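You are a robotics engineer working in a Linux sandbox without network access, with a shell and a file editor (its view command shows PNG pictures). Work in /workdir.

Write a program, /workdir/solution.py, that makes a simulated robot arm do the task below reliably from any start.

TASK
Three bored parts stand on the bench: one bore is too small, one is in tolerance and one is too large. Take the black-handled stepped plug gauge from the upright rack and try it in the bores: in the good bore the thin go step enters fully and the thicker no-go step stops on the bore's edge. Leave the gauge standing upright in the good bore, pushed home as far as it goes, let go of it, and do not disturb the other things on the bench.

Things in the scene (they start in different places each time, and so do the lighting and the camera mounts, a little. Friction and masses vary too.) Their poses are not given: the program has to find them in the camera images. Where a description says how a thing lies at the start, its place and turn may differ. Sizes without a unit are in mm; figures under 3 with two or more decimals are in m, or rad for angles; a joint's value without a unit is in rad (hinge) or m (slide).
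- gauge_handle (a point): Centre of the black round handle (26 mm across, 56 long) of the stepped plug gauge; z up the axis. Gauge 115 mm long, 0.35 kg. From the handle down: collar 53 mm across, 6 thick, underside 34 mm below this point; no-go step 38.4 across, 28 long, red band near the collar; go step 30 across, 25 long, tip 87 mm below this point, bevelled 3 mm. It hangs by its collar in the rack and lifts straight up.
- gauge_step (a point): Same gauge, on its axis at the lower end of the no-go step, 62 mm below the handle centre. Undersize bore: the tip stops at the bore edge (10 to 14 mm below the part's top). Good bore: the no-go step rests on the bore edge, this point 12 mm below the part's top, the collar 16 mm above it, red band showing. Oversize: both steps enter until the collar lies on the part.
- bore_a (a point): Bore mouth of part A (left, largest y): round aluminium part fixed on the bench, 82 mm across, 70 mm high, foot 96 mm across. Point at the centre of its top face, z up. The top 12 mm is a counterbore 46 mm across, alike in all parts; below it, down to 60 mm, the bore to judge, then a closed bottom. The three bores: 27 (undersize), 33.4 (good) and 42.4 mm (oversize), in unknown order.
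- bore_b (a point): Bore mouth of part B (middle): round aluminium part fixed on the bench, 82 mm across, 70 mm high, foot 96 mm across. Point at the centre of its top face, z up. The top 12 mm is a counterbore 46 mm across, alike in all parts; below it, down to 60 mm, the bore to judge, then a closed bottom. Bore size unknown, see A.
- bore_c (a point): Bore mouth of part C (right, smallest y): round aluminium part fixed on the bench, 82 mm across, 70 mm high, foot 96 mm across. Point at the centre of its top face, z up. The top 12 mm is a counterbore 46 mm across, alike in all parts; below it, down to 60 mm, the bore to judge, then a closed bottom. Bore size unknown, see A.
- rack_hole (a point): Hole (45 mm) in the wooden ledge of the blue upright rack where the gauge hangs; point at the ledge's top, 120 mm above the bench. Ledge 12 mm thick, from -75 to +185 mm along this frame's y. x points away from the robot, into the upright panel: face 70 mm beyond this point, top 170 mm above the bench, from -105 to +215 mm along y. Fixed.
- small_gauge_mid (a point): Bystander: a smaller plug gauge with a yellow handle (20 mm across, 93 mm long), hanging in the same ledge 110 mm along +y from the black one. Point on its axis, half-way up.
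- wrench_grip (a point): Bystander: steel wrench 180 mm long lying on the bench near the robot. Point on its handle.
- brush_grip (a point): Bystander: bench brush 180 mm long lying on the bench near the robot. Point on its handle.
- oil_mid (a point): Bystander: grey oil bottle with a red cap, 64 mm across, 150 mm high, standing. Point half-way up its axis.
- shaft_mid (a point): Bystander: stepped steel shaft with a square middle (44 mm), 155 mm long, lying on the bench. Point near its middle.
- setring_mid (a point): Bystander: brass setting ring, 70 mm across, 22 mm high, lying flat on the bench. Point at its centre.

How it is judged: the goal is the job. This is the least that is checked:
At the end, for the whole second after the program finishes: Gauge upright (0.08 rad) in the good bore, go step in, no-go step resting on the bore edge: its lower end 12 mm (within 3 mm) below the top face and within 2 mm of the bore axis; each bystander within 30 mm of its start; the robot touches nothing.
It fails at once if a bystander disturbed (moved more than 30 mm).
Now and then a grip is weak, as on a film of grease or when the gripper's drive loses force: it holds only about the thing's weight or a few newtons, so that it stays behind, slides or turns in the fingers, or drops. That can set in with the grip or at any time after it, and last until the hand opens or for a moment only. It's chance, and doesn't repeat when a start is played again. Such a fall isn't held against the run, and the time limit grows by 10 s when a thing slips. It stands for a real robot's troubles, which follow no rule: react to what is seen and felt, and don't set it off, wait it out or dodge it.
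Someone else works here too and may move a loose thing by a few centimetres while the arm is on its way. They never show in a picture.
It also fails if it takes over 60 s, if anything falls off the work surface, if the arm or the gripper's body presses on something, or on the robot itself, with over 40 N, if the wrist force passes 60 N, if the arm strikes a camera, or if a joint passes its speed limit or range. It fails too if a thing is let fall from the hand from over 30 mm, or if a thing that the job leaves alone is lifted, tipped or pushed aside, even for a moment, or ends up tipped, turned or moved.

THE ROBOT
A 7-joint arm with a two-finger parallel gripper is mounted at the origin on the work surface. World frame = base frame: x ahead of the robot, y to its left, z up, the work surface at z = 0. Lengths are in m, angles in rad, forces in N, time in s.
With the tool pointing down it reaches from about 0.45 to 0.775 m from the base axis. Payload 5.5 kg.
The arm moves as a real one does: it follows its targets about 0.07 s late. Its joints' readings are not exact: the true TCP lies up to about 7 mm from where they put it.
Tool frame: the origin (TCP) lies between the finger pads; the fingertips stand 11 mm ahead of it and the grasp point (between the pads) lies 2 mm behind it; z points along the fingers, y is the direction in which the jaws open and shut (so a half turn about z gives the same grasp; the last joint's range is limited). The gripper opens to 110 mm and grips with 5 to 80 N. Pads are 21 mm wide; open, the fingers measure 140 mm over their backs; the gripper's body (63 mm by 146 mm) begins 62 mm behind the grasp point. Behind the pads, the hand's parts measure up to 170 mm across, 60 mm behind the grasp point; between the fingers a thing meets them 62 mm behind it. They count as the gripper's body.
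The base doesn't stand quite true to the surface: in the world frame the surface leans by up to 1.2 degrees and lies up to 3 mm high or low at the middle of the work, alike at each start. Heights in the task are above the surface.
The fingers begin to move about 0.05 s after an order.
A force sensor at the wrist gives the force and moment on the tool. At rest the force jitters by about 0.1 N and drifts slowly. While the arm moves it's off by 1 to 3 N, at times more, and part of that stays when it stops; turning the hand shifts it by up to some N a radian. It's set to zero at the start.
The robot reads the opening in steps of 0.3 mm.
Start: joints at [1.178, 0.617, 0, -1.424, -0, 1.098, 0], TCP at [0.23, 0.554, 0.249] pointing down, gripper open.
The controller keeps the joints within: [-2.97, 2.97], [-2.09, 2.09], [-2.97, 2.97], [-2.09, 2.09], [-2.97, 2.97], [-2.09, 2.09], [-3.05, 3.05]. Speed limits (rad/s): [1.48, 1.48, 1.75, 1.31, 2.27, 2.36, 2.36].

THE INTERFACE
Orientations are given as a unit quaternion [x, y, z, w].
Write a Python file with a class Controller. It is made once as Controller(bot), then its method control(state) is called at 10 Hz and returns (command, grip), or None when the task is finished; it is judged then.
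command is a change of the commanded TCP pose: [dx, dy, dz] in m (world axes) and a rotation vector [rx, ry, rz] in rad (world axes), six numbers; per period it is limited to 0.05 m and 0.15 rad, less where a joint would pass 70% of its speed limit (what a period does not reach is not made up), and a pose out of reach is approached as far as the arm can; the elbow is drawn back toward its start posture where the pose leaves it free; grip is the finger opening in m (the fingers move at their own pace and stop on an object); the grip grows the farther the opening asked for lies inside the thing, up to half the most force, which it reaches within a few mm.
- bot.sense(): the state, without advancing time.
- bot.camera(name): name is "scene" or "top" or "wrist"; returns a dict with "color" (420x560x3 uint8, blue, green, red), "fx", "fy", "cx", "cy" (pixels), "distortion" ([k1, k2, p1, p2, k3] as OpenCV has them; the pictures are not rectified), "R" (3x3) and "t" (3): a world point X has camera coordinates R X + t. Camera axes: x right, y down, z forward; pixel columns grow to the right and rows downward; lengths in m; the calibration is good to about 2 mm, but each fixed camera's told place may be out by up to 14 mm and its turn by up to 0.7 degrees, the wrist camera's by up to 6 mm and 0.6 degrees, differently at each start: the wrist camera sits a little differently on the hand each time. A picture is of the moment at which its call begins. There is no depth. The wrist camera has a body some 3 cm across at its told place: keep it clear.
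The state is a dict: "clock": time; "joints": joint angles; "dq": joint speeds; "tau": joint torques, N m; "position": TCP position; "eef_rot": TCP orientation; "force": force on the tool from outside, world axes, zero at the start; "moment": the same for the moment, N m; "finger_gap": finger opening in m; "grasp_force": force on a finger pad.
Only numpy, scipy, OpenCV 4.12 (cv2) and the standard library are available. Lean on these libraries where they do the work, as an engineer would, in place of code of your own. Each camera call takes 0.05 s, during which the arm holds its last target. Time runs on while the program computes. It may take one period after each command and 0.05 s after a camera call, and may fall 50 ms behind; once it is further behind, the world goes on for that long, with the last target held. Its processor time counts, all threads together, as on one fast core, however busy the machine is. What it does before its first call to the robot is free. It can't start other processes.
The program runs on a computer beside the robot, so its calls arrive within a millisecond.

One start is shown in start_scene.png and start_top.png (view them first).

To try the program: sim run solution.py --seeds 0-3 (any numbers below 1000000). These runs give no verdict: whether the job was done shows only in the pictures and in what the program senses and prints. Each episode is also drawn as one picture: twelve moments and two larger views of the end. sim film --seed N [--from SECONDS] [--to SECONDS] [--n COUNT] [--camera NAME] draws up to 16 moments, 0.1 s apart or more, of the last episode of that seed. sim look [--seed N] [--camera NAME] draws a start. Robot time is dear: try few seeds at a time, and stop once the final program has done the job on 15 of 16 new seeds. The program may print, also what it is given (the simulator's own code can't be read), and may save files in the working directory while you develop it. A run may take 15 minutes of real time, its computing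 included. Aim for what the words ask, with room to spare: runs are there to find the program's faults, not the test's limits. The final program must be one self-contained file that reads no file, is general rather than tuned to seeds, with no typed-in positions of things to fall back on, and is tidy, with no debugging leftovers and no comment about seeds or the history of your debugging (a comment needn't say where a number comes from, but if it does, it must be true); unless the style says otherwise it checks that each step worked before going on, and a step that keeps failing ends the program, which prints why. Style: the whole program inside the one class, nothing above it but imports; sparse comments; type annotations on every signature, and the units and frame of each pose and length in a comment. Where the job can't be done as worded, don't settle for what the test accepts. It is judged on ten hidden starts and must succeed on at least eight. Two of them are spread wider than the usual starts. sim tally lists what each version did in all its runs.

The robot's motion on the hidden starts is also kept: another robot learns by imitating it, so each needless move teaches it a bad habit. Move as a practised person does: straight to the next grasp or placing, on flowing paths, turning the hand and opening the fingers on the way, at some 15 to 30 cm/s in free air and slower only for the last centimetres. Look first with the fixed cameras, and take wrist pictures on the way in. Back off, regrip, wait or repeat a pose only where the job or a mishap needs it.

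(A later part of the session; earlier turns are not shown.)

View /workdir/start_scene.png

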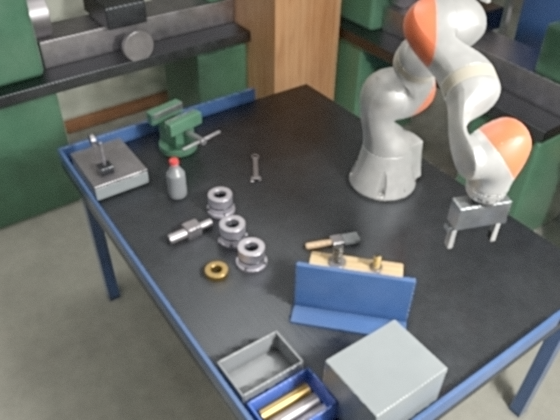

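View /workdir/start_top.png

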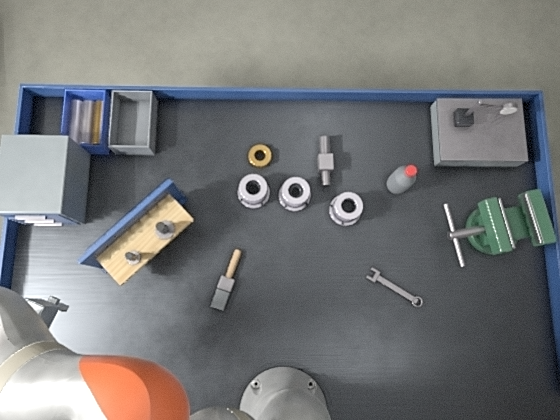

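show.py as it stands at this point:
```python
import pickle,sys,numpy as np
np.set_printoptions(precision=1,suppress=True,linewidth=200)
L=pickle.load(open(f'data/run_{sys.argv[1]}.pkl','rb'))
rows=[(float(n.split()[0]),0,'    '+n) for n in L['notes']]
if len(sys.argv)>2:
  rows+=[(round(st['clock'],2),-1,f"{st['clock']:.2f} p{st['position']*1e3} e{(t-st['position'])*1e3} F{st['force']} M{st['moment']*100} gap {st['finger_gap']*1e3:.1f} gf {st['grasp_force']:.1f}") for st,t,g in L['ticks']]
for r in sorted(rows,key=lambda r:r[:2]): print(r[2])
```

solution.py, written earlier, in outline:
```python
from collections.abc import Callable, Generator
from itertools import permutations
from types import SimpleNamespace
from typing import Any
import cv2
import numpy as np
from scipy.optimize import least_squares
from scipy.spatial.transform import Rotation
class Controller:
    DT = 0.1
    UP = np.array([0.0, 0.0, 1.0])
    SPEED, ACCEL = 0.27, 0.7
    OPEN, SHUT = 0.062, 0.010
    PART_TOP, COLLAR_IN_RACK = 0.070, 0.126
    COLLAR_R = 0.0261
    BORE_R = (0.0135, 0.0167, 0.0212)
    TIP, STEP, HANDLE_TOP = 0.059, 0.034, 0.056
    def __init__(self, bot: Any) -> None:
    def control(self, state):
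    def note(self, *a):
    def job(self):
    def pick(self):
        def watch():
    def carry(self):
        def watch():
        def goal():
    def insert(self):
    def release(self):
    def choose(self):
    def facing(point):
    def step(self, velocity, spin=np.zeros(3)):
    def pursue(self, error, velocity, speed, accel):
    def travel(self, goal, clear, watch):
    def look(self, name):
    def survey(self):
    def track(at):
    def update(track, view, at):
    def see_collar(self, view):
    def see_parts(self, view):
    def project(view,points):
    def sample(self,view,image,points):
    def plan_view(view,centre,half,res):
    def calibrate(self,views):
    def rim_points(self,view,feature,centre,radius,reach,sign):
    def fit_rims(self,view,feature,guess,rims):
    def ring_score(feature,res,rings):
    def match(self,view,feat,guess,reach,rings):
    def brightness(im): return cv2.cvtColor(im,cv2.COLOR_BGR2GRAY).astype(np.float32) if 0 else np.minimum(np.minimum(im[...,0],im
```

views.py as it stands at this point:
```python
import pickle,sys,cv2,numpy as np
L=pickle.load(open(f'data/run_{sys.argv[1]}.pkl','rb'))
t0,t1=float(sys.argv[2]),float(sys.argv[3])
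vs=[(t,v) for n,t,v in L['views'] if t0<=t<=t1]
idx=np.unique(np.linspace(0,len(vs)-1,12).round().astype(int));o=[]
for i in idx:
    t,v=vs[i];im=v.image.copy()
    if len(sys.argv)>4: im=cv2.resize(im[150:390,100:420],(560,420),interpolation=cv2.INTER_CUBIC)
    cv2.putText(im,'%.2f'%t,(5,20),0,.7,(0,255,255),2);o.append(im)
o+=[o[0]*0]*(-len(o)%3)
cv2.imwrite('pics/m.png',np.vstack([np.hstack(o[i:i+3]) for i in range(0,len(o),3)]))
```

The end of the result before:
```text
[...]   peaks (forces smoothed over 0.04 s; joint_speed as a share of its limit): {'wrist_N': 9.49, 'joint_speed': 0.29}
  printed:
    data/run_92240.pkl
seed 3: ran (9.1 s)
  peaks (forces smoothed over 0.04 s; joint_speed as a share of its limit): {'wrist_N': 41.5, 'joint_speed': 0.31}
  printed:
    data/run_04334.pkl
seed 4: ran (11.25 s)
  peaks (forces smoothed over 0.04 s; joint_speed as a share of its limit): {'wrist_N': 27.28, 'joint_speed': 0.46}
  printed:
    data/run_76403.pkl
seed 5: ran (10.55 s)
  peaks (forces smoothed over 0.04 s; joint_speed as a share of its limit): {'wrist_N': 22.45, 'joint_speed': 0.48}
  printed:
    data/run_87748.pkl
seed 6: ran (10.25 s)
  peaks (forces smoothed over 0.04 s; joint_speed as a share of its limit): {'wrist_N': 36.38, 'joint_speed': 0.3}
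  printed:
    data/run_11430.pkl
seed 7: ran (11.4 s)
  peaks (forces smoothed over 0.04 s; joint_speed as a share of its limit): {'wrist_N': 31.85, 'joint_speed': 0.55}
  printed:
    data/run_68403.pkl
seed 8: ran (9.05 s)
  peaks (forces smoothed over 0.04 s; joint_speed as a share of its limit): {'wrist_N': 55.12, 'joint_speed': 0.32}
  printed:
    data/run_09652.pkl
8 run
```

```bash
cd /workdir; for r in 73706 92240 04334 76403 87748 11430 68403 09652; do echo == $r; python show.py $r | grep -E 'ledge|mount|held'; python show.py $r 1 | grep -B8 -A2 -m1 hold | cut -c1-150;  python show.py $r 1 | grep gap | awk '{printf "%s/%s ", $(NF-2),$NF}' | tr ' ' '\n' | uniq -c | tr -s ' \n' ' '; echo; done
cat > ends.py <<'E'
import pickle,sys,cv2,numpy as np
o=[]
for r in sys.argv[1:]:
    L=pickle.load(open(f'data/run_{r}.pkl','rb'));im=[v for n,t,v in L['views'] if n=='wrist'][-1].image[100:370,110:410];im=cv2.resize(im,None,fx=1.5,fy=1.5,interpolation=cv2.INTER_CUBIC)
    cv2.putText(im,r,(5,20),0,.7,(0,255,255),2);o.append(im)
o+=[o[0]*0]*(-len(o)%4)
cv2.imwrite('pics/m.png',np.vstack([np.hstack(o[i:i+4]) for i in range(0,len(o),4)]))
E
python ends.py 73706 92240 04334 76403 87748 11430 68403 09652
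```

View /workdir/pics/m.png

```text
== 73706
    0.00 ledge 53.13530731201172 132.0060272216797
    0.00 mount [-0.004  -0.0033  0.0013] 17.56659
    3.10 held [-0.      0.      0.0241]
    7.65 ins 0.0325 [-0.3309 -0.6491 -0.567 ]
7.75 p[ 560.9 -239.7  121.9] e[ 0.1 -0.1 -1.8] F[-1.3 -0.3 -3.5] M[-2.3 -0.8  1.1] gap 25.5 gf 40.0
    7.75 ins 0.0338 [-0.2522 -0.8417  0.3772]
7.85 p[ 560.9 -239.8  120.7] e[ 0.1 -0.1 -1.8] F[-1.5  0.6 -4. ] M[-2.  -0.4  0.7] gap 25.5 gf 40.0
    7.85 ins 0.035 [-0.4788  0.0357 -0.0978]
7.95 p[ 561.  -239.8  119.7] e[ 0.1 -0.  -0.8] F[-3.3  2.1 13.5] M[20.3 47.2 -0. ] gap 25.5 gf 40.0
    7.95 ins 0.036 [-2.2565  1.5378 17.3605]
8.05 p[ 561.4 -239.9  119.5] e[-0.3  0.1 -0.7] F[-4.5  2.5 21.5] M[21.6 67.6  0.4] gap 25.5 gf 40.0
    8.05 hold [-3.4224  1.9634 25.4191] [ 0.0003 -0.0001  0.0007]
8.15 p[ 561.4 -239.9  119.5] e[-0.3  0.1 -0.7] F[-4.4  2.2 20.8] M[19.7 65.7 -0.1] gap 25.5 gf 40.0
    8.15 hold [-3.3103  1.6827 24.7328] [ 0.0003 -0.0001  0.0007]
 1 110.5/0.0 1 101.3/0.0 1 70.0/0.0 1 62.9/0.0 22 62.0/0.0 1 52.8/0.0 45 25.5/40.0 1 34.4/0.0 1 58.0/0.0 1 61.4/0.0 6 62.0/0.0 
== 92240
    0.00 ledge 53.681217193603516 133.61241149902344
    0.00 mount [-0.0057  0.001  -0.001 ] 23.626448
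    2.95 held [-0.    -0.     0.024]
    6.15 ins 0.0294 [-0.1423  1.1075  1.7578]
6.25 p[503.4  39.5 120.7] e[ 0.1  0.  -2. ] F[ 0.3 -0.8 -4.3] M[ -1.7 -17.1  -0.1] gap 25.5 gf 40.0
    6.25 ins 0.0324 [ 0.152  -0.0697  1.5909]
6.35 p[503.4  39.5 119.5] e[ 0.1  0.  -1.9] F[-0.5  0.4 -0. ] M[ 3.2 -0.5  0.2] gap 25.5 gf 40.0
    6.35 ins 0.0337 [-0.634   1.192   5.8965]
6.45 p[503.5  39.6 118.5] e[-0.1 -0.1 -1. ] F[-1.7  0.7  9.6] M[12.8 32.4 -0.3] gap 25.5 gf 40.0
    6.45 ins 0.0346 [-1.8797  1.5043 15.5689]
6.55 p[503.6  39.6 117.8] e[-0.1 -0.1 -0.2] F[-1.4  1.   9. ] M[16.1 24.2  0.2] gap 25.5 gf 40.0
    6.55 hold [-1.6113  1.7386 14.9361] [0.0001 0.0001 0.0002]
6.65 p[503.6  39.6 117.8] e[-0.1 -0.1 -0.2] F[-1.8  0.7  9.2] M[12.4 27.   0.4] gap 25.5 gf 40.0
    6.65 hold [-1.9573  1.5057 15.0794] [0.0001 0.0001 0.0002]
 1 110.5/0.0 1 101.3/0.0 1 70.0/0.0 1 62.9/0.0 21 62.0/0.0 1 52.8/0.0 34 25.5/40.0 1 34.4/0.0 1 58.0/0.0 1 61.4/0.0 6 62.0/0.0 
== 04334
    0.00 ledge 52.32590103149414 132.93606567382812
    0.00 mount [-0.0013  0.0008  0.002 ] 24.717812
    2.95 held [-0.     0.     0.024]
    6.20 ins 0.0337 [-0.0167 -0.0087  0.5507]
6.30 p[513.6  52.  117.3] e[ 0.1  0.  -1.9] F[-0.1 -0.3 -3.2] M[-2.1 -0.1  0.4] gap 25.5 gf 40.0
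    6.30 ins 0.0349 [-0.0374  0.2551  0.5861]
6.40 p[513.6  52.  116.1] e[ 0.1  0.  -1.9] F[ 0.4  0.1 -3.7] M[-1.8 -0.2  0.4] gap 25.5 gf 40.0
    6.40 ins 0.0361 [0.4611 0.672  0.0037]
6.50 p[513.8  52.1 115.2] e[-0.1 -0.1 -1. ] F[-5.1  1.3 26.4] M[  7.9 101.3  -1.2] gap 25.5 gf 40.0
    6.50 ins 0.037 [-4.9718  1.8666 30.1587]
6.60 p[514.   52.1 115. ] e[-0.3 -0.1 -0.8] F[-9.2  0.4 41.8] M[ -7.6 186.6  -0.1] gap 25.5 gf 40.0
    6.60 hold [-9.0966  0.9389 45.5165] [0.0003 0.0001 0.0008]
6.70 p[514.   52.1 115. ] e[-0.3 -0.1 -0.8] F[-9.2  0.3 40.5] M[ -7.6 185.9  -0.3] gap 25.5 gf 40.0
    6.70 hold [-9.0607  0.8545 44.2456] [0.0003 0.0001 0.0008]
 1 110.5/0.0 1 101.3/0.0 1 70.0/0.0 1 62.9/0.0 21 62.0/0.0 1 52.8/0.0 35 25.5/40.0 1 34.4/0.0 1 58.0/0.0 1 61.4/0.0 6 62.0/0.0 
== 76403
    0.00 ledge 52.430564880371094 131.86697387695312
    0.00 mount [-0.0008  0.0008 -0.0053] 22.55054
    3.10 held [-0.     0.     0.024]
    8.35 ins 0.0346 [-0.3322  0.5239 -1.3131]
8.45 p[ 642.9 -309.7  122. ] e[ 0.1 -0.  -1.8] F[-0.1  1.2 -3.5] M[ 1.  -1.8  2.1] gap 25.5 gf 40.0
    8.45 ins 0.0357 [-0.6294  0.3179 -1.1984]
8.55 p[ 642.9 -309.7  120.8] e[ 0.1 -0.  -1.8] F[-0.1  1.1 -3.9] M[ 0.7 -2.   0.5] gap 25.5 gf 40.0
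    8.55 ins 0.0369 [-0.6219  0.1599 -1.6029]
8.65 p[ 643.1 -309.7  120.3] e[-0.1  0.  -1.3] F[-3.6  3.8 20.7] M[45.  82.4 -0.5] gap 25.5 gf 40.0
    8.65 ins 0.0375 [-4.1569  2.8764 22.9817]
8.75 p[ 643.4 -309.8  120.2] e[-0.4  0.1 -1.2] F[-4.7  4.5 26.9] M[ 51.8 105.5  -0.5] gap 25.5 gf 40.0
    8.75 hold [-5.2897  3.5448 29.1875] [ 0.0004 -0.0001  0.0012]
8.85 p[ 643.4 -309.8  120.2] e[-0.4  0.1 -1.2] F[-4.8  4.3 26.3] M[ 49.7 103.2  -0. ] gap 25.5 gf 40.0
    8.85 hold [-5.3195  3.4063 28.6414] [ 0.0004 -0.0001  0.0012]
 1 110.5/0.0 1 101.3/0.0 1 70.0/0.0 1 62.9/0.0 22 62.0/0.0 1 52.8/0.0 51 25.5/40.0 1 34.4/0.0 1 58.0/0.0 1 61.4/0.0 6 62.0/0.0 
== 87748
    0.00 ledge 50.651832580566406 130.7523956298828
    0.00 mount [ 0.0025  0.0018 -0.003 ] 20.391094
    3.15 held [-0.     -0.      0.0246]
    7.65 ins 0.0337 [-0.0216  0.1112  0.0511]
7.75 p[ 480.9 -155.1  121. ] e[ 0.1 -0.  -1.9] F[ 0.7 -0.2 -4.5] M[-5.3 -5.   1.7] gap 25.5 gf 40.0
    7.75 ins 0.0349 [-0.1     0.2934 -0.0385]
7.85 p[ 480.9 -155.1  119.8] e[ 0.1 -0.  -1.9] F[ 0.7 -0.8 -4.6] M[-4.9 -5.1  1.9] gap 25.5 gf 40.0
    7.85 ins 0.0361 [-0.0903 -0.2252 -0.1408]
7.95 p[ 480.9 -155.1  118.6] e[ 0.1 -0.  -0.7] F[-0.7  1.2  4. ] M[24.5 18.7  1. ] gap 25.5 gf 40.0
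    7.95 ins 0.0373 [-1.5063  1.7815  8.4753]
8.05 p[ 481.2 -155.1  118.3] e[-0.2 -0.1 -0.4] F[-2.7  2.4 22.8] M[28.4 77.2  0.5] gap 25.5 gf 40.0
    8.05 hold [-3.5723  2.9675 27.2915] [0.0002 0.0001 0.0004]
8.15 p[ 481.3 -155.1  118.4] e[-0.2 -0.  -0.4] F[-2.9  2.2 21.5] M[26.9 74.3 -0.2] gap 25.5 gf 40.0
    8.15 hold [-3.7343  2.7238 26.0321] [0.0002 0.     0.0004]
 1 110.5/0.0 1 101.3/0.0 1 70.0/0.0 1 62.9/0.0 23 62.0/0.0 1 52.8/0.0 45 25.5/40.0 1 34.4/0.0 1 58.0/0.0 1 61.4/0.0 6 62.0/0.0 
== 11430
    0.00 ledge 54.47384262084961 130.7145538330078
    0.00 mount [-0.002   0.002   0.0043] 17.662138
    2.90 held [-0.      0.      0.0239]
    7.35 ins 0.0326 [ 0.3887 -0.2086  0.7407]
7.45 p[625.  -99.8 120.4] e[ 0.2 -0.  -1.8] F[ 0.3 -0.8 -4. ] M[-4.3 -2.6 -3.6] gap 25.5 gf 40.0
    7.45 ins 0.0338 [ 0.6442 -0.2966  1.111 ]
7.55 p[625.  -99.8 119.3] e[ 0.1 -0.  -1.8] F[-0.1 -1.  -1.9] M[ 0.6  2.9 -3.5] gap 25.5 gf 40.0
    7.55 ins 0.035 [ 0.2639 -0.5191  3.1742]
7.65 p[625.4 -99.8 118.8] e[-0.3 -0.  -1.4] F[-4.3  0.9 28.5] M[ 9.8 94.  -5.1] gap 25.5 gf 40.0
    7.65 ins 0.0354 [-3.8945  1.4137 33.6702]
7.75 p[625.8 -99.9 118.7] e[-0.6  0.1 -1.3] F[-5.2  1.  36.8] M[  7.4 115.8  -3.9] gap 25.5 gf 40.0
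    7.75 hold [-4.8909  1.4847 41.9202] [ 0.0006 -0.0001  0.0013]
7.85 p[625.8 -99.9 118.7] e[-0.6  0.1 -1.3] F[-5.3  1.1 35.9] M[  6.7 114.5  -4.6] gap 25.5 gf 40.0
    7.85 hold [-4.9692  1.5644 41.0335] [ 0.0006 -0.0001  0.0013]
 1 110.5/0.0 1 101.3/0.0 1 70.0/0.0 1 62.9/0.0 20 62.0/0.0 1 52.8/0.0 44 25.5/40.0 1 34.4/0.0 1 58.0/0.0 1 61.4/0.0 6 62.0/0.0 
== 68403
    0.00 ledge 52.22618865966797 130.45947265625
    0.00 mount [-0.002  -0.001   0.0013] 23.182747
    3.10 held [-0.     0.     0.024]
    8.50 ins 0.0336 [-0.4554  0.2185 -1.5729]
8.60 p[ 474.  -313.   122.3] e[ 0.1 -0.1 -1.9] F[-0.3 -0.7 -2.9] M[-5.4  0.7  1.2] gap 25.5 gf 40.0
    8.60 ins 0.0348 [-0.4932  0.2114 -0.9866]
8.70 p[ 474.  -313.   121.1] e[ 0.1 -0.1 -1.9] F[-0.2 -1.  -3.6] M[-4.7  0.3  1.4] gap 25.5 gf 40.0
    8.70 ins 0.036 [-0.347  -0.0871 -1.7439]
8.80 p[ 474.1 -313.   120.2] e[-0. -0. -1.] F[-3.4  2.3 21.8] M[42.5 64.6 -0.7] gap 25.5 gf 40.0
    8.80 ins 0.0369 [-3.5906  3.2371 23.7175]
8.90 p[ 474.4 -313.2  120. ] e[-0.4  0.2 -0.9] F[-4.7  3.3 32. ] M[53.1 93.6 -0.1] gap 25.5 gf 40.0
    8.90 hold [-4.8709  4.1711 33.9364] [ 0.0004 -0.0002  0.0009]
9.00 p[ 474.4 -313.3  120.1] e[-0.4  0.2 -0.9] F[-4.6  3.2 31. ] M[51.  91.5 -0.1] gap 25.5 gf 40.0
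    9.00 hold [-4.7584  4.152  32.8505] [ 0.0004 -0.0002  0.0009]
 1 110.5/0.0 1 101.3/0.0 1 70.0/0.0 1 62.9/0.0 22 62.0/0.0 1 52.8/0.0 52 25.5/40.0 1 34.4/0.0 1 58.0/0.0 1 61.4/0.0 6 62.0/0.0 
== 09652
    0.00 ledge 53.04191970825195 132.24232482910156
    0.00 mount [-0.0027 -0.0023  0.0015] 23.081354
    2.75 held [-0.     -0.      0.0249]
    6.15 ins 0.032 [ 1.499   0.1465 -1.3619]
6.25 p[438.4  34.2 121. ] e[ 0.  -0.  -1.9] F[ 0.2  1.3 -3.8] M[  7.2 -18.7   1.4] gap 25.5 gf 40.0
    6.25 ins 0.0333 [ 0.8742  0.1657 -0.8259]
6.35 p[438.4  34.2 119.8] e[ 0.  -0.  -1.9] F[ 0.7  2.  -3.9] M[  6.4 -17.8   2.4] gap 25.5 gf 40.0
    6.35 ins 0.0345 [ 1.4275  0.8385 -0.9816]
6.45 p[438.7  34.4 119. ] e[-0.3 -0.2 -1.1] F[-5.4  6.3 40.6] M[ 64.9 101.7  -3.2] gap 25.5 gf 40.0
    6.45 ins 0.0353 [-4.6577  5.1876 43.5829]
6.55 p[439.   34.5 118.7] e[-0.6 -0.3 -0.9] F[-7.9  5.8 55.5] M[ 51.1 157.3  -3.4] gap 25.5 gf 40.1
    6.55 hold [-7.1403  4.6348 58.4794] [0.0006 0.0003 0.0009]
6.65 p[439.   34.5 118.7] e[-0.6 -0.3 -0.9] F[-8.   5.5 54.3] M[ 47.1 157.7  -3.4] gap 25.5 gf 40.1
    6.65 hold [-7.3105  4.348  57.2563] [0.0006 0.0003 0.0009]
 1 110.5/0.0 1 101.3/0.0 1 70.0/0.0 1 62.9/0.0 19 62.0/0.0 1 52.8/0.0 33 25.5/40.0 3 25.5/40.1 1 34.4/0.0 1 58.0/0.0 1 61.4/0.0 6 62.0/0.0 
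Exception ignored on flushing sys.stdout:
BrokenPipeError: [Errno 32] Broken pipe
Exception ignored on flushing sys.stdout:
BrokenPipeError: [Errno 32] Broken pipe
Exception ignored on flushing sys.stdout:
BrokenPipeError: [Errno 32] Broken pipe
```

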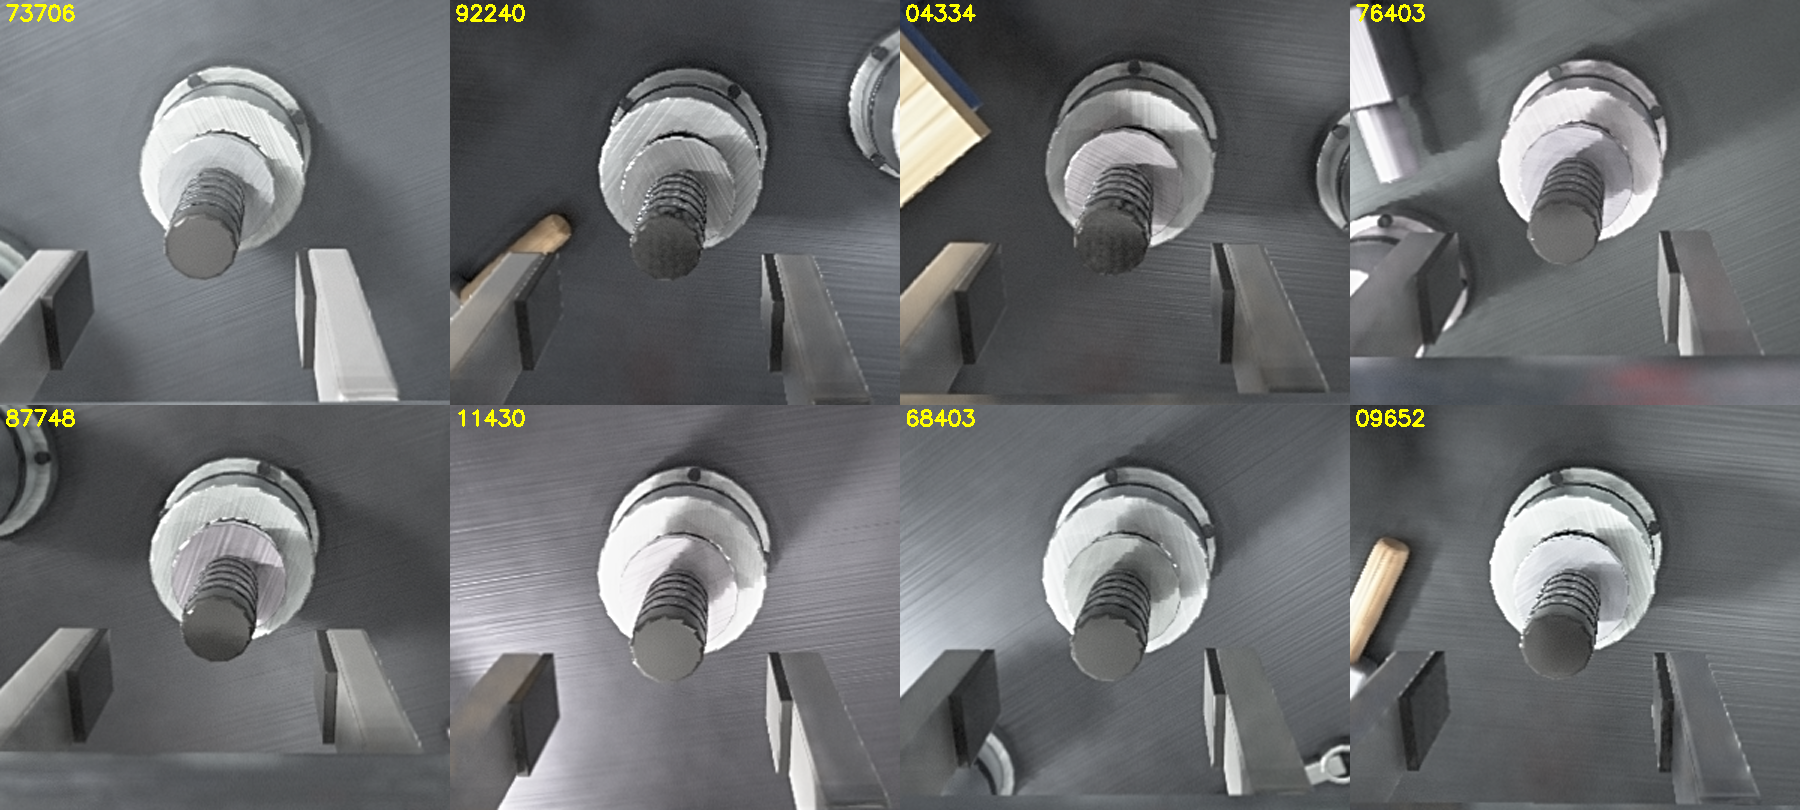

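```bash
cd /workdir; cat > exp_tail.py <<'E'

_B2=Controller
class Controller(_B2):
    def job(self):
        self.target, self.target_rot = self.tcp.copy(), self.hand
        self.survey()
        self.calibrate([self.look("wrist")])
        yield from self.pick()
        o=[]
        for g in [*np.arange(.024,.0266,.0002),*np.arange(.0264,.0238,-.0002)]:
            self.grip=g
            for _ in range(2): yield self.step(np.zeros(3))
            o.append('%.1f:%.1f/%.1f'%(g*1e3,self.state['finger_gap']*1e3,self.state['grasp_force']))
        print(' '.join(o))
        self.grip=self.SHUT
        y0=self.tcp[1];d=np.random.default_rng(int(y0*1e6)).uniform(.07,.3)
        for c in self.carry():
            yield c
            if self.tcp[1]<y0-d: break
        self.grip=.04
        g=self.target+[0,0,.03]+self.velocity*.3
        yield from self.travel(lambda:(g,self.target_rot),lambda:0,lambda:None)
        for _ in range(4):
            for _ in range(5): yield self.step(np.zeros(3))
            self.look('wrist');self.look('top');self.look('scene')
E
cat solution.py dbg_tail.py exp_tail.py > dev.py; sim run dev.py --seeds 9-11
```

```text
seed 9: ran (15.0 s)
  peaks (forces smoothed over 0.04 s; joint_speed as a share of its limit): {'wrist_N': 8.86, 'joint_speed': 0.6}
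  printed:
    data/run_93346.pkl
    24.0:25.5/40.0 24.2:25.5/40.0 24.4:25.5/40.0 24.6:25.5/35.2 24.8:25.5/29.5 25.0:25.5/23.9 25.2:25.5/18.5 25.4:25.8/13.2 25.6:25.8/8.2 25.8:25.8/3.8 26.0:26.1/1.2 26.2:26.1/0.1 26.4:26.4/0.0 26.4:26.4/0.0 26.2:26.1/0.1 26.0:26.1/1.4 25.8:25.8/4.5 25.6:25.8/8.6 25.4:25.8/13.5 25.2:25.8/18.7 25.0:25.5/24.1 24.8:25.5/29.7 24.6:25.5/35.4 24.4:25.5/40.0 24.2:25.5/40.0 24.0:25.5/40.0
seed 10: ran (13.85 s)
  peaks (forces smoothed over 0.04 s; joint_speed as a share of its limit): {'wrist_N': 8.99, 'joint_speed': 0.41}
  printed:
    data/run_15350.pkl
    24.0:25.5/40.0 24.2:25.5/40.0 24.4:25.5/40.0 24.6:25.5/35.3 24.8:25.5/29.6 25.0:25.5/24.0 25.2:25.5/18.6 25.4:25.8/13.4 25.6:25.8/8.5 25.8:25.8/4.2 26.0:26.1/1.2 26.2:26.1/0.2 26.4:26.4/0.0 26.4:26.4/0.0 26.2:26.1/0.2 26.0:26.1/1.1 25.8:25.8/4.2 25.6:25.8/8.5 25.4:25.8/13.4 25.2:25.5/18.6 25.0:25.5/24.0 24.8:25.5/29.6 24.6:25.5/35.3 24.4:25.5/40.0 24.2:25.5/40.0 24.0:25.5/40.0
seed 11: ran (14.15 s)
  peaks (forces smoothed over 0.04 s; joint_speed as a share of its limit): {'wrist_N': 9.03, 'joint_speed': 0.34}
  printed:
    data/run_80548.pkl
    24.0:25.5/40.0 24.2:25.5/40.0 24.4:25.5/40.0 24.6:25.5/35.2 24.8:25.5/29.5 25.0:25.5/23.9 25.2:25.5/18.4 25.4:25.8/13.1 25.6:25.8/8.1 25.8:25.8/3.6 26.0:26.1/1.1 26.2:26.1/0.1 26.4:26.4/0.0 26.4:26.4/0.0 26.2:26.1/0.1 26.0:26.1/1.3 25.8:25.8/4.4 25.6:25.8/8.6 25.4:25.8/13.5 25.2:25.8/18.7 25.0:25.5/24.1 24.8:25.5/29.7 24.6:25.5/35.4 24.4:25.5/40.0 24.2:25.5/40.0 24.0:25.5/40.0
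seed 9 drawn, picture: /workdir/pics/film_22_9.png
seed 10 drawn, picture: /workdir/pics/film_22_10.png
seed 11 drawn, picture: /workdir/pics/film_22_11.png
3 run
```

```bash
cd /workdir; python - <<'E'
import pickle,cv2,numpy as np
o=[]
for r in ('93346','15350','80548'):
    V=pickle.load(open(f'data/run_{r}.pkl','rb'))['views']
    o.append(np.hstack([V[-12][2].image]+[v.image for n,t,v in V[-3:]]))
cv2.imwrite('pics/m.png',np.vstack(o))
E
```

View /workdir/pics/m.png

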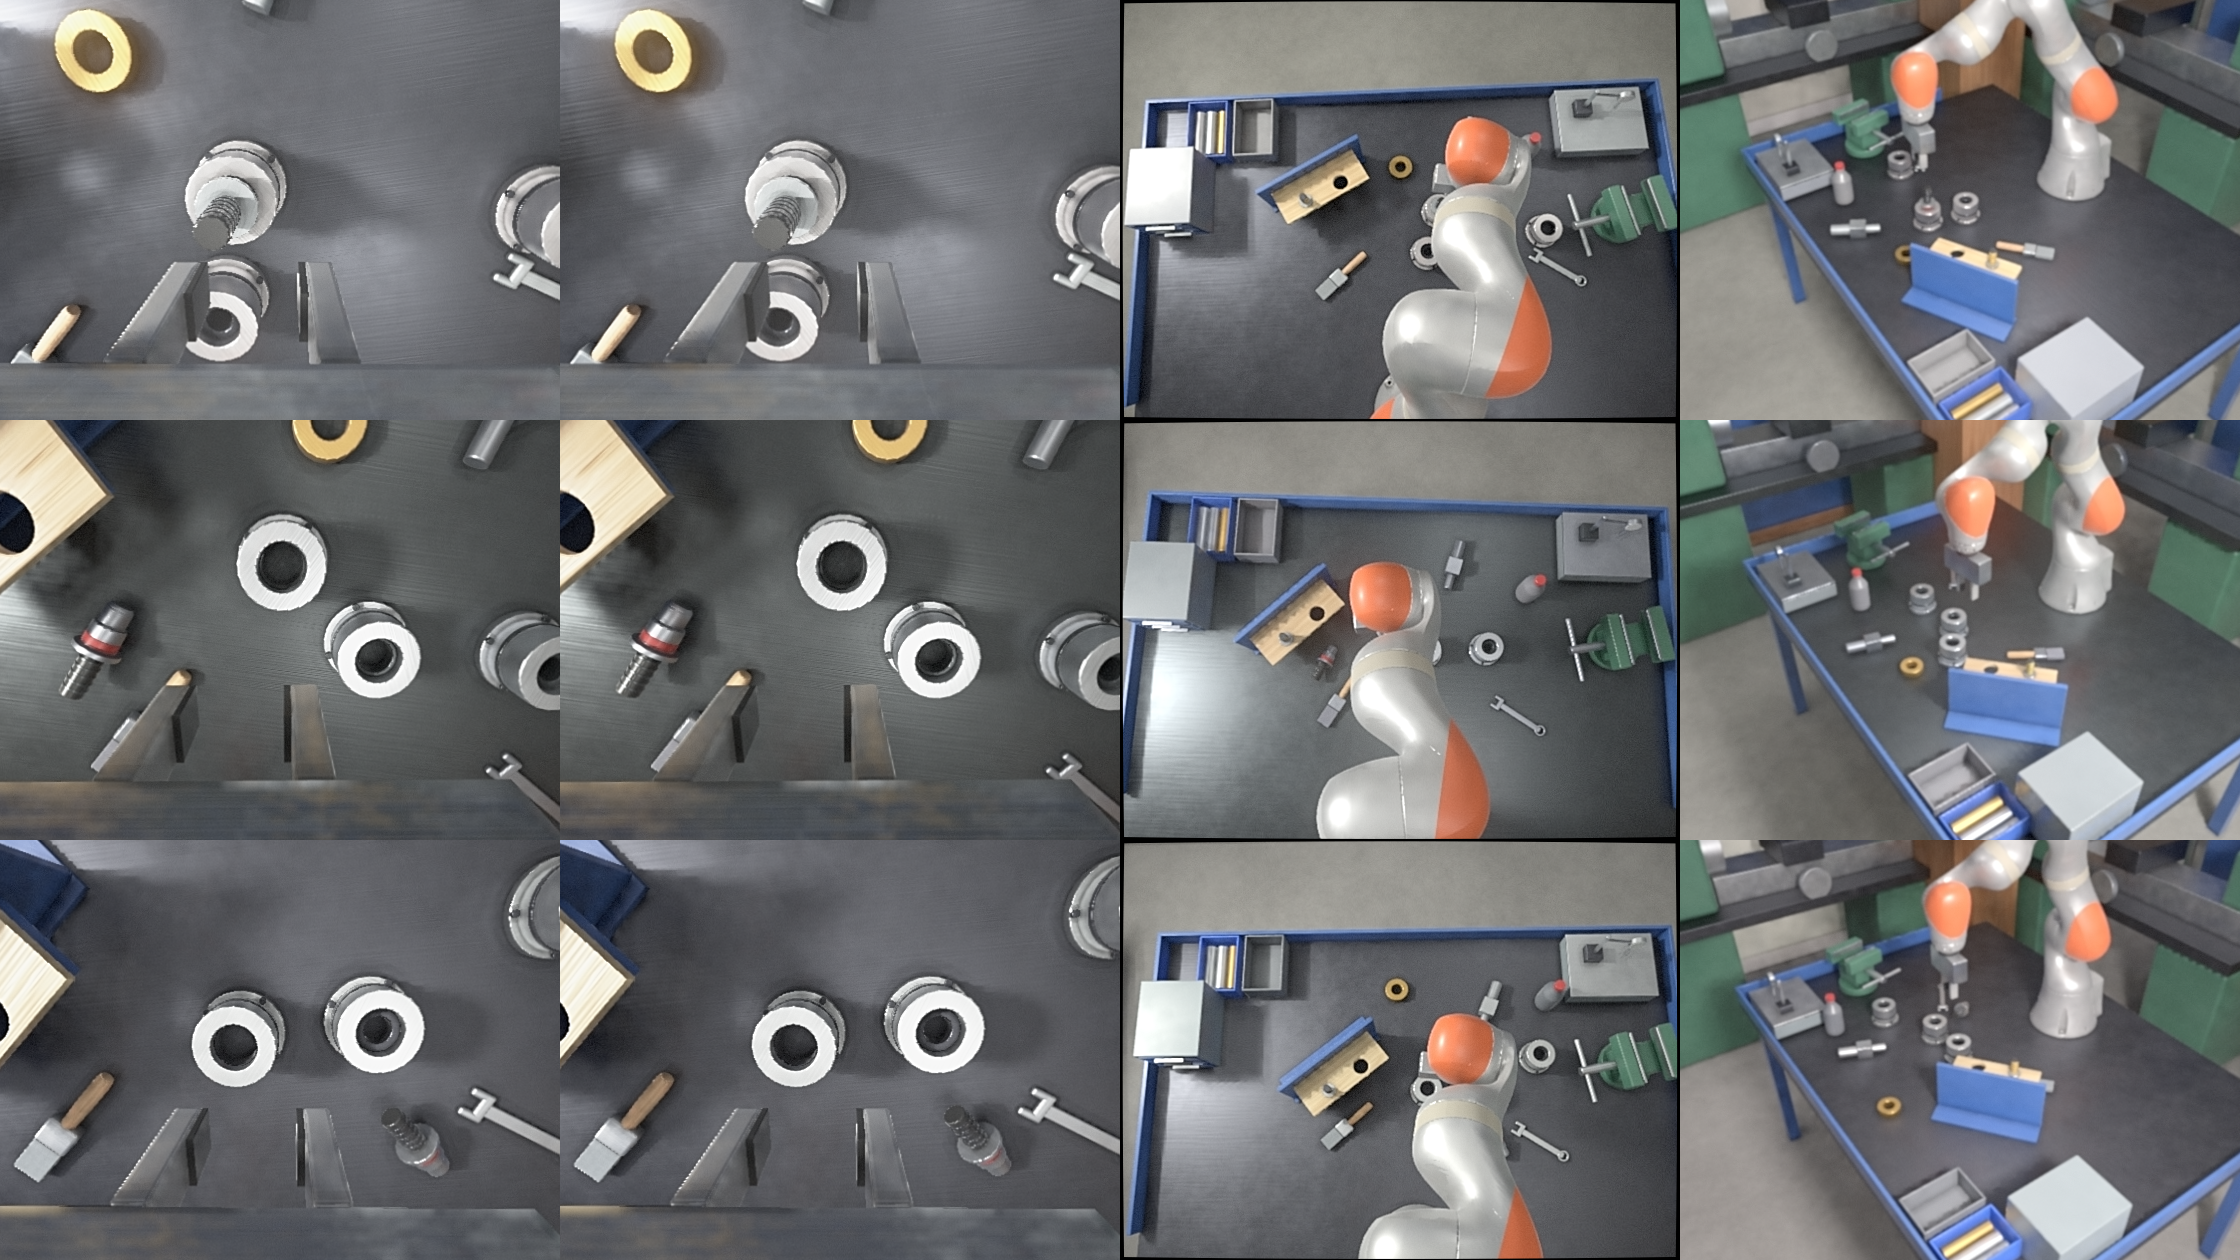

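```bash
cd /workdir; cat > gm.py <<'E'
import cv2,numpy as np,pickle,glob,time
from scipy.optimize import differential_evolution
from solution import Controller as C
project=C.project
def model():
    rows=[]
    for s,r,span,n in ((.056,.0125,3.0,14),(0,.013,1.2,7),(0,.0262,2.4,32),(-.006,.0265,1.5,12),(-.034,.0192,1.4,10),(-.056,.015,1.4,10)):
        rows+=[(s,r,a,0) for a in np.linspace(-span,span,n)]
    for lo,hi,r,n in ((.005,.052,.013,8),(-.032,-.009,.0192,5),(-.054,-.037,.015,4)):
        rows+=[(s,r,a,1) for s in np.linspace(lo,hi,n) for a in(-1.5,1.5)]
    return np.array(rows).T
M=model()
def edges(view,blur):
    im=cv2.GaussianBlur(view.image.astype(np.float32),(0,0),blur)
    g=np.log(cv2.cvtColor(im,cv2.COLOR_BGR2GRAY)+20)
    gx,gy=cv2.Sobel(g,-1,1,0)/8,cv2.Sobel(g,-1,0,1)/8
    n=gx*gx+gy*gy+(.04/blur)**2
    red=np.clip((im[...,2]-im[...,:2].max(2))/(im[...,2]+20)*4-.4,0,1)
    return np.dstack([(gx*gx-gy*gy)/n,2*gx*gy/n,red])
def outline(view,c,a):
    s,r,phi,line=M
    to=view.eye-c; e=(to*a).sum(1,keepdims=True)
    u=to-e*a; d=np.linalg.norm(u,axis=1,keepdims=True); u=u/d; w=np.cross(a,u)
    x,y=r*np.cos(phi),r*np.sin(phi)
    B=np.stack([u,w,a],1)
    P=c[:,None]+np.column_stack([x,y,s])@B
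    T=np.where(line[:,None]>0,[0,0,1.],np.column_stack([-np.sin(phi),np.cos(phi),0*s]))@B
    k=(-.003-s)/(e-s)
    hid=(k>0)&(np.hypot(x+k*(d-x),y*(1-k))<.0245)
    return P,T,~hid,u
def score(view,E,c,a):
    P,T,vis,u=outline(view,c,a)
    uv=project(view,P); t=project(view,P+.001*T)-uv
    v=cv2.remap(E,uv.astype(np.float32),None,cv2.INTER_LINEAR)
    ev=-(v[...,0]*(t[...,0]**2-t[...,1]**2)+v[...,1]*2*t[...,0]*t[...,1])/((t*t).sum(-1)+1e-9)
    return (ev*vis).mean(1)
def draw(view,c,a,im=None,z=3):
    P,T,vis,u=outline(view,c[None],a[None]);uv=project(view,P[0][vis[0]])
    im=cv2.resize(view.image,None,fx=z,fy=z,interpolation=cv2.INTER_CUBIC)
    for p in uv: cv2.circle(im,tuple(((p+.5)*z).astype(int).tolist()),1,(0,255,0),-1)
    m=(project(view,c)*z).astype(int);im=cv2.copyMakeBorder(im,300,300,300,300,0)
    return im[m[1]+50:m[1]+550,m[0]+75:m[0]+525]
if __name__=='__main__':
    np.set_printoptions(precision=2,suppress=True,linewidth=220);o=[]
    for f in sorted(glob.glob('data/run_*')):
        L=pickle.load(open(f,'rb'));out=[]
        for n,t,v in L['views']:
            if n!='wrist' or not .024<v.gap<.027: continue
            t0=time.time();E=edges(v,1.)
            g=np.mgrid[-.002:.0021:.001,0:1,.012:.066:.001].reshape(3,-1).T
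            c=v.tcp+g@v.hand.T;a=np.tile(-v.hand[:,2],(len(c),1))
            sc=score(v,E,c,a);k=sc.argmax();far=np.abs(g[:,2]-g[k,2])>.006
            out.append('%d,%d:%d/%d'%(round(g[k,0]*1e3),round(g[k,2]*1e3),sc[k]*100,sc[far].max()*100));dt=time.time()-t0
            if len(out)==8:o.append(draw(v,c[k],a[k]))
        print(f,' '.join(out),round(dt,3))
    cv2.imwrite('pics/m.png',np.vstack([np.hstack(o[:4]),np.hstack(o[4:8])]))
E
python gm.py
```

View /workdir/pics/m.png

```text
data/run_01012.pkl 2,27:25/24 0,23:26/21 0,20:29/28 0,21:29/24 1,25:28/26 0,20:28/24 1,25:29/24 2,27:29/26 1,26:32/29 0,24:23/20 0,25:22/21 1,26:21/19 1,26:25/21 1,26:18/16 2,30:25/24 0,24:27/25 2,27:26/25 0.025
data/run_04334.pkl 0,23:29/25 0,23:27/24 0,23:32/29 0,23:33/28 0,23:32/26 -1,19:32/28 -1,19:30/27 -1,19:34/29 -1,19:33/28 -1,19:37/34 0.026
data/run_09652.pkl 1,28:28/22 1,28:28/23 1,28:30/29 1,28:32/26 1,28:31/21 1,28:29/26 1,28:33/24 1,29:32/24 1,29:33/27 1,29:32/25 -1,26:33/31 0.023
data/run_11430.pkl 1,28:31/22 1,28:30/22 0,25:30/23 1,26:29/22 0,25:29/25 -1,25:28/22 1,26:21/18 0,25:26/20 1,27:23/19 0,26:23/17 0,26:25/20 0,25:25/22 0,22:25/24 1,27:28/23 0,26:26/24 0,30:26/23 0.024
data/run_15350.pkl 0,22:25/22 -1,19:28/25 -1,24:30/28 0,22:33/26 1,24:29/25 -1,20:29/24 0.025
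data/run_68403.pkl 1,27:25/25 1,27:26/25 -1,25:24/22 -2,16:27/27 1,26:26/25 -2,18:29/28 -1,20:30/25 -1,20:26/23 -1,19:24/22 2,29:24/24 -1,19:25/21 -1,19:24/22 -1,15:22/19 -1,18:22/20 -2,17:22/21 -1,18:23/21 -1,18:27/24 -1,19:27/26 -2,22:28/24 0.023
data/run_73706.pkl 0,22:24/20 0,22:24/20 0,25:25/21 0,22:29/25 -1,18:28/25 -1,19:24/22 -1,20:27/23 -1,20:27/21 -1,20:27/23 0,22:30/24 -2,17:28/25 -2,16:29/25 -1,18:27/22 -2,16:30/29 -2,16:29/28 -2,22:30/26 0.023
data/run_76403.pkl 0,21:24/22 0,21:25/22 1,23:24/21 0,21:29/25 0,21:26/22 1,23:29/25 -1,20:28/24 -1,18:27/24 -1,18:30/25 0,21:25/22 0,22:27/23 -1,18:26/23 1,24:26/22 0,21:26/23 0,20:27/20 0,21:31/25 0,21:29/23 0,21:25/24 0.026
data/run_80548.pkl 1,25:27/22 2,27:27/25 1,26:27/24 2,26:32/27 2,27:31/26 0,21:30/28 1,26:30/22 0.024
data/run_87748.pkl -1,19:31/27 -1,20:31/26 -1,27:34/33 -1,20:32/29 -1,19:30/26 -1,22:34/29 0,24:34/27 0,24:30/23 0,24:29/24 0,24:28/23 0,24:24/24 0,24:28/25 0,24:34/29 0,24:31/27 0,29:29/26 0.024
data/run_92240.pkl 0,22:28/25 2,24:26/22 1,26:32/31 1,26:31/26 1,26:32/25 0,25:33/28 2,29:31/29 2,28:32/29 1,25:31/23 1,26:28/26 2,28:31/26 0.027
data/run_93346.pkl 1,24:26/19 2,26:26/20 1,24:28/26 2,26:30/21 1,23:28/21 1,23:30/26 1,23:32/26 1,23:30/23 1,23:30/22 0.026
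```

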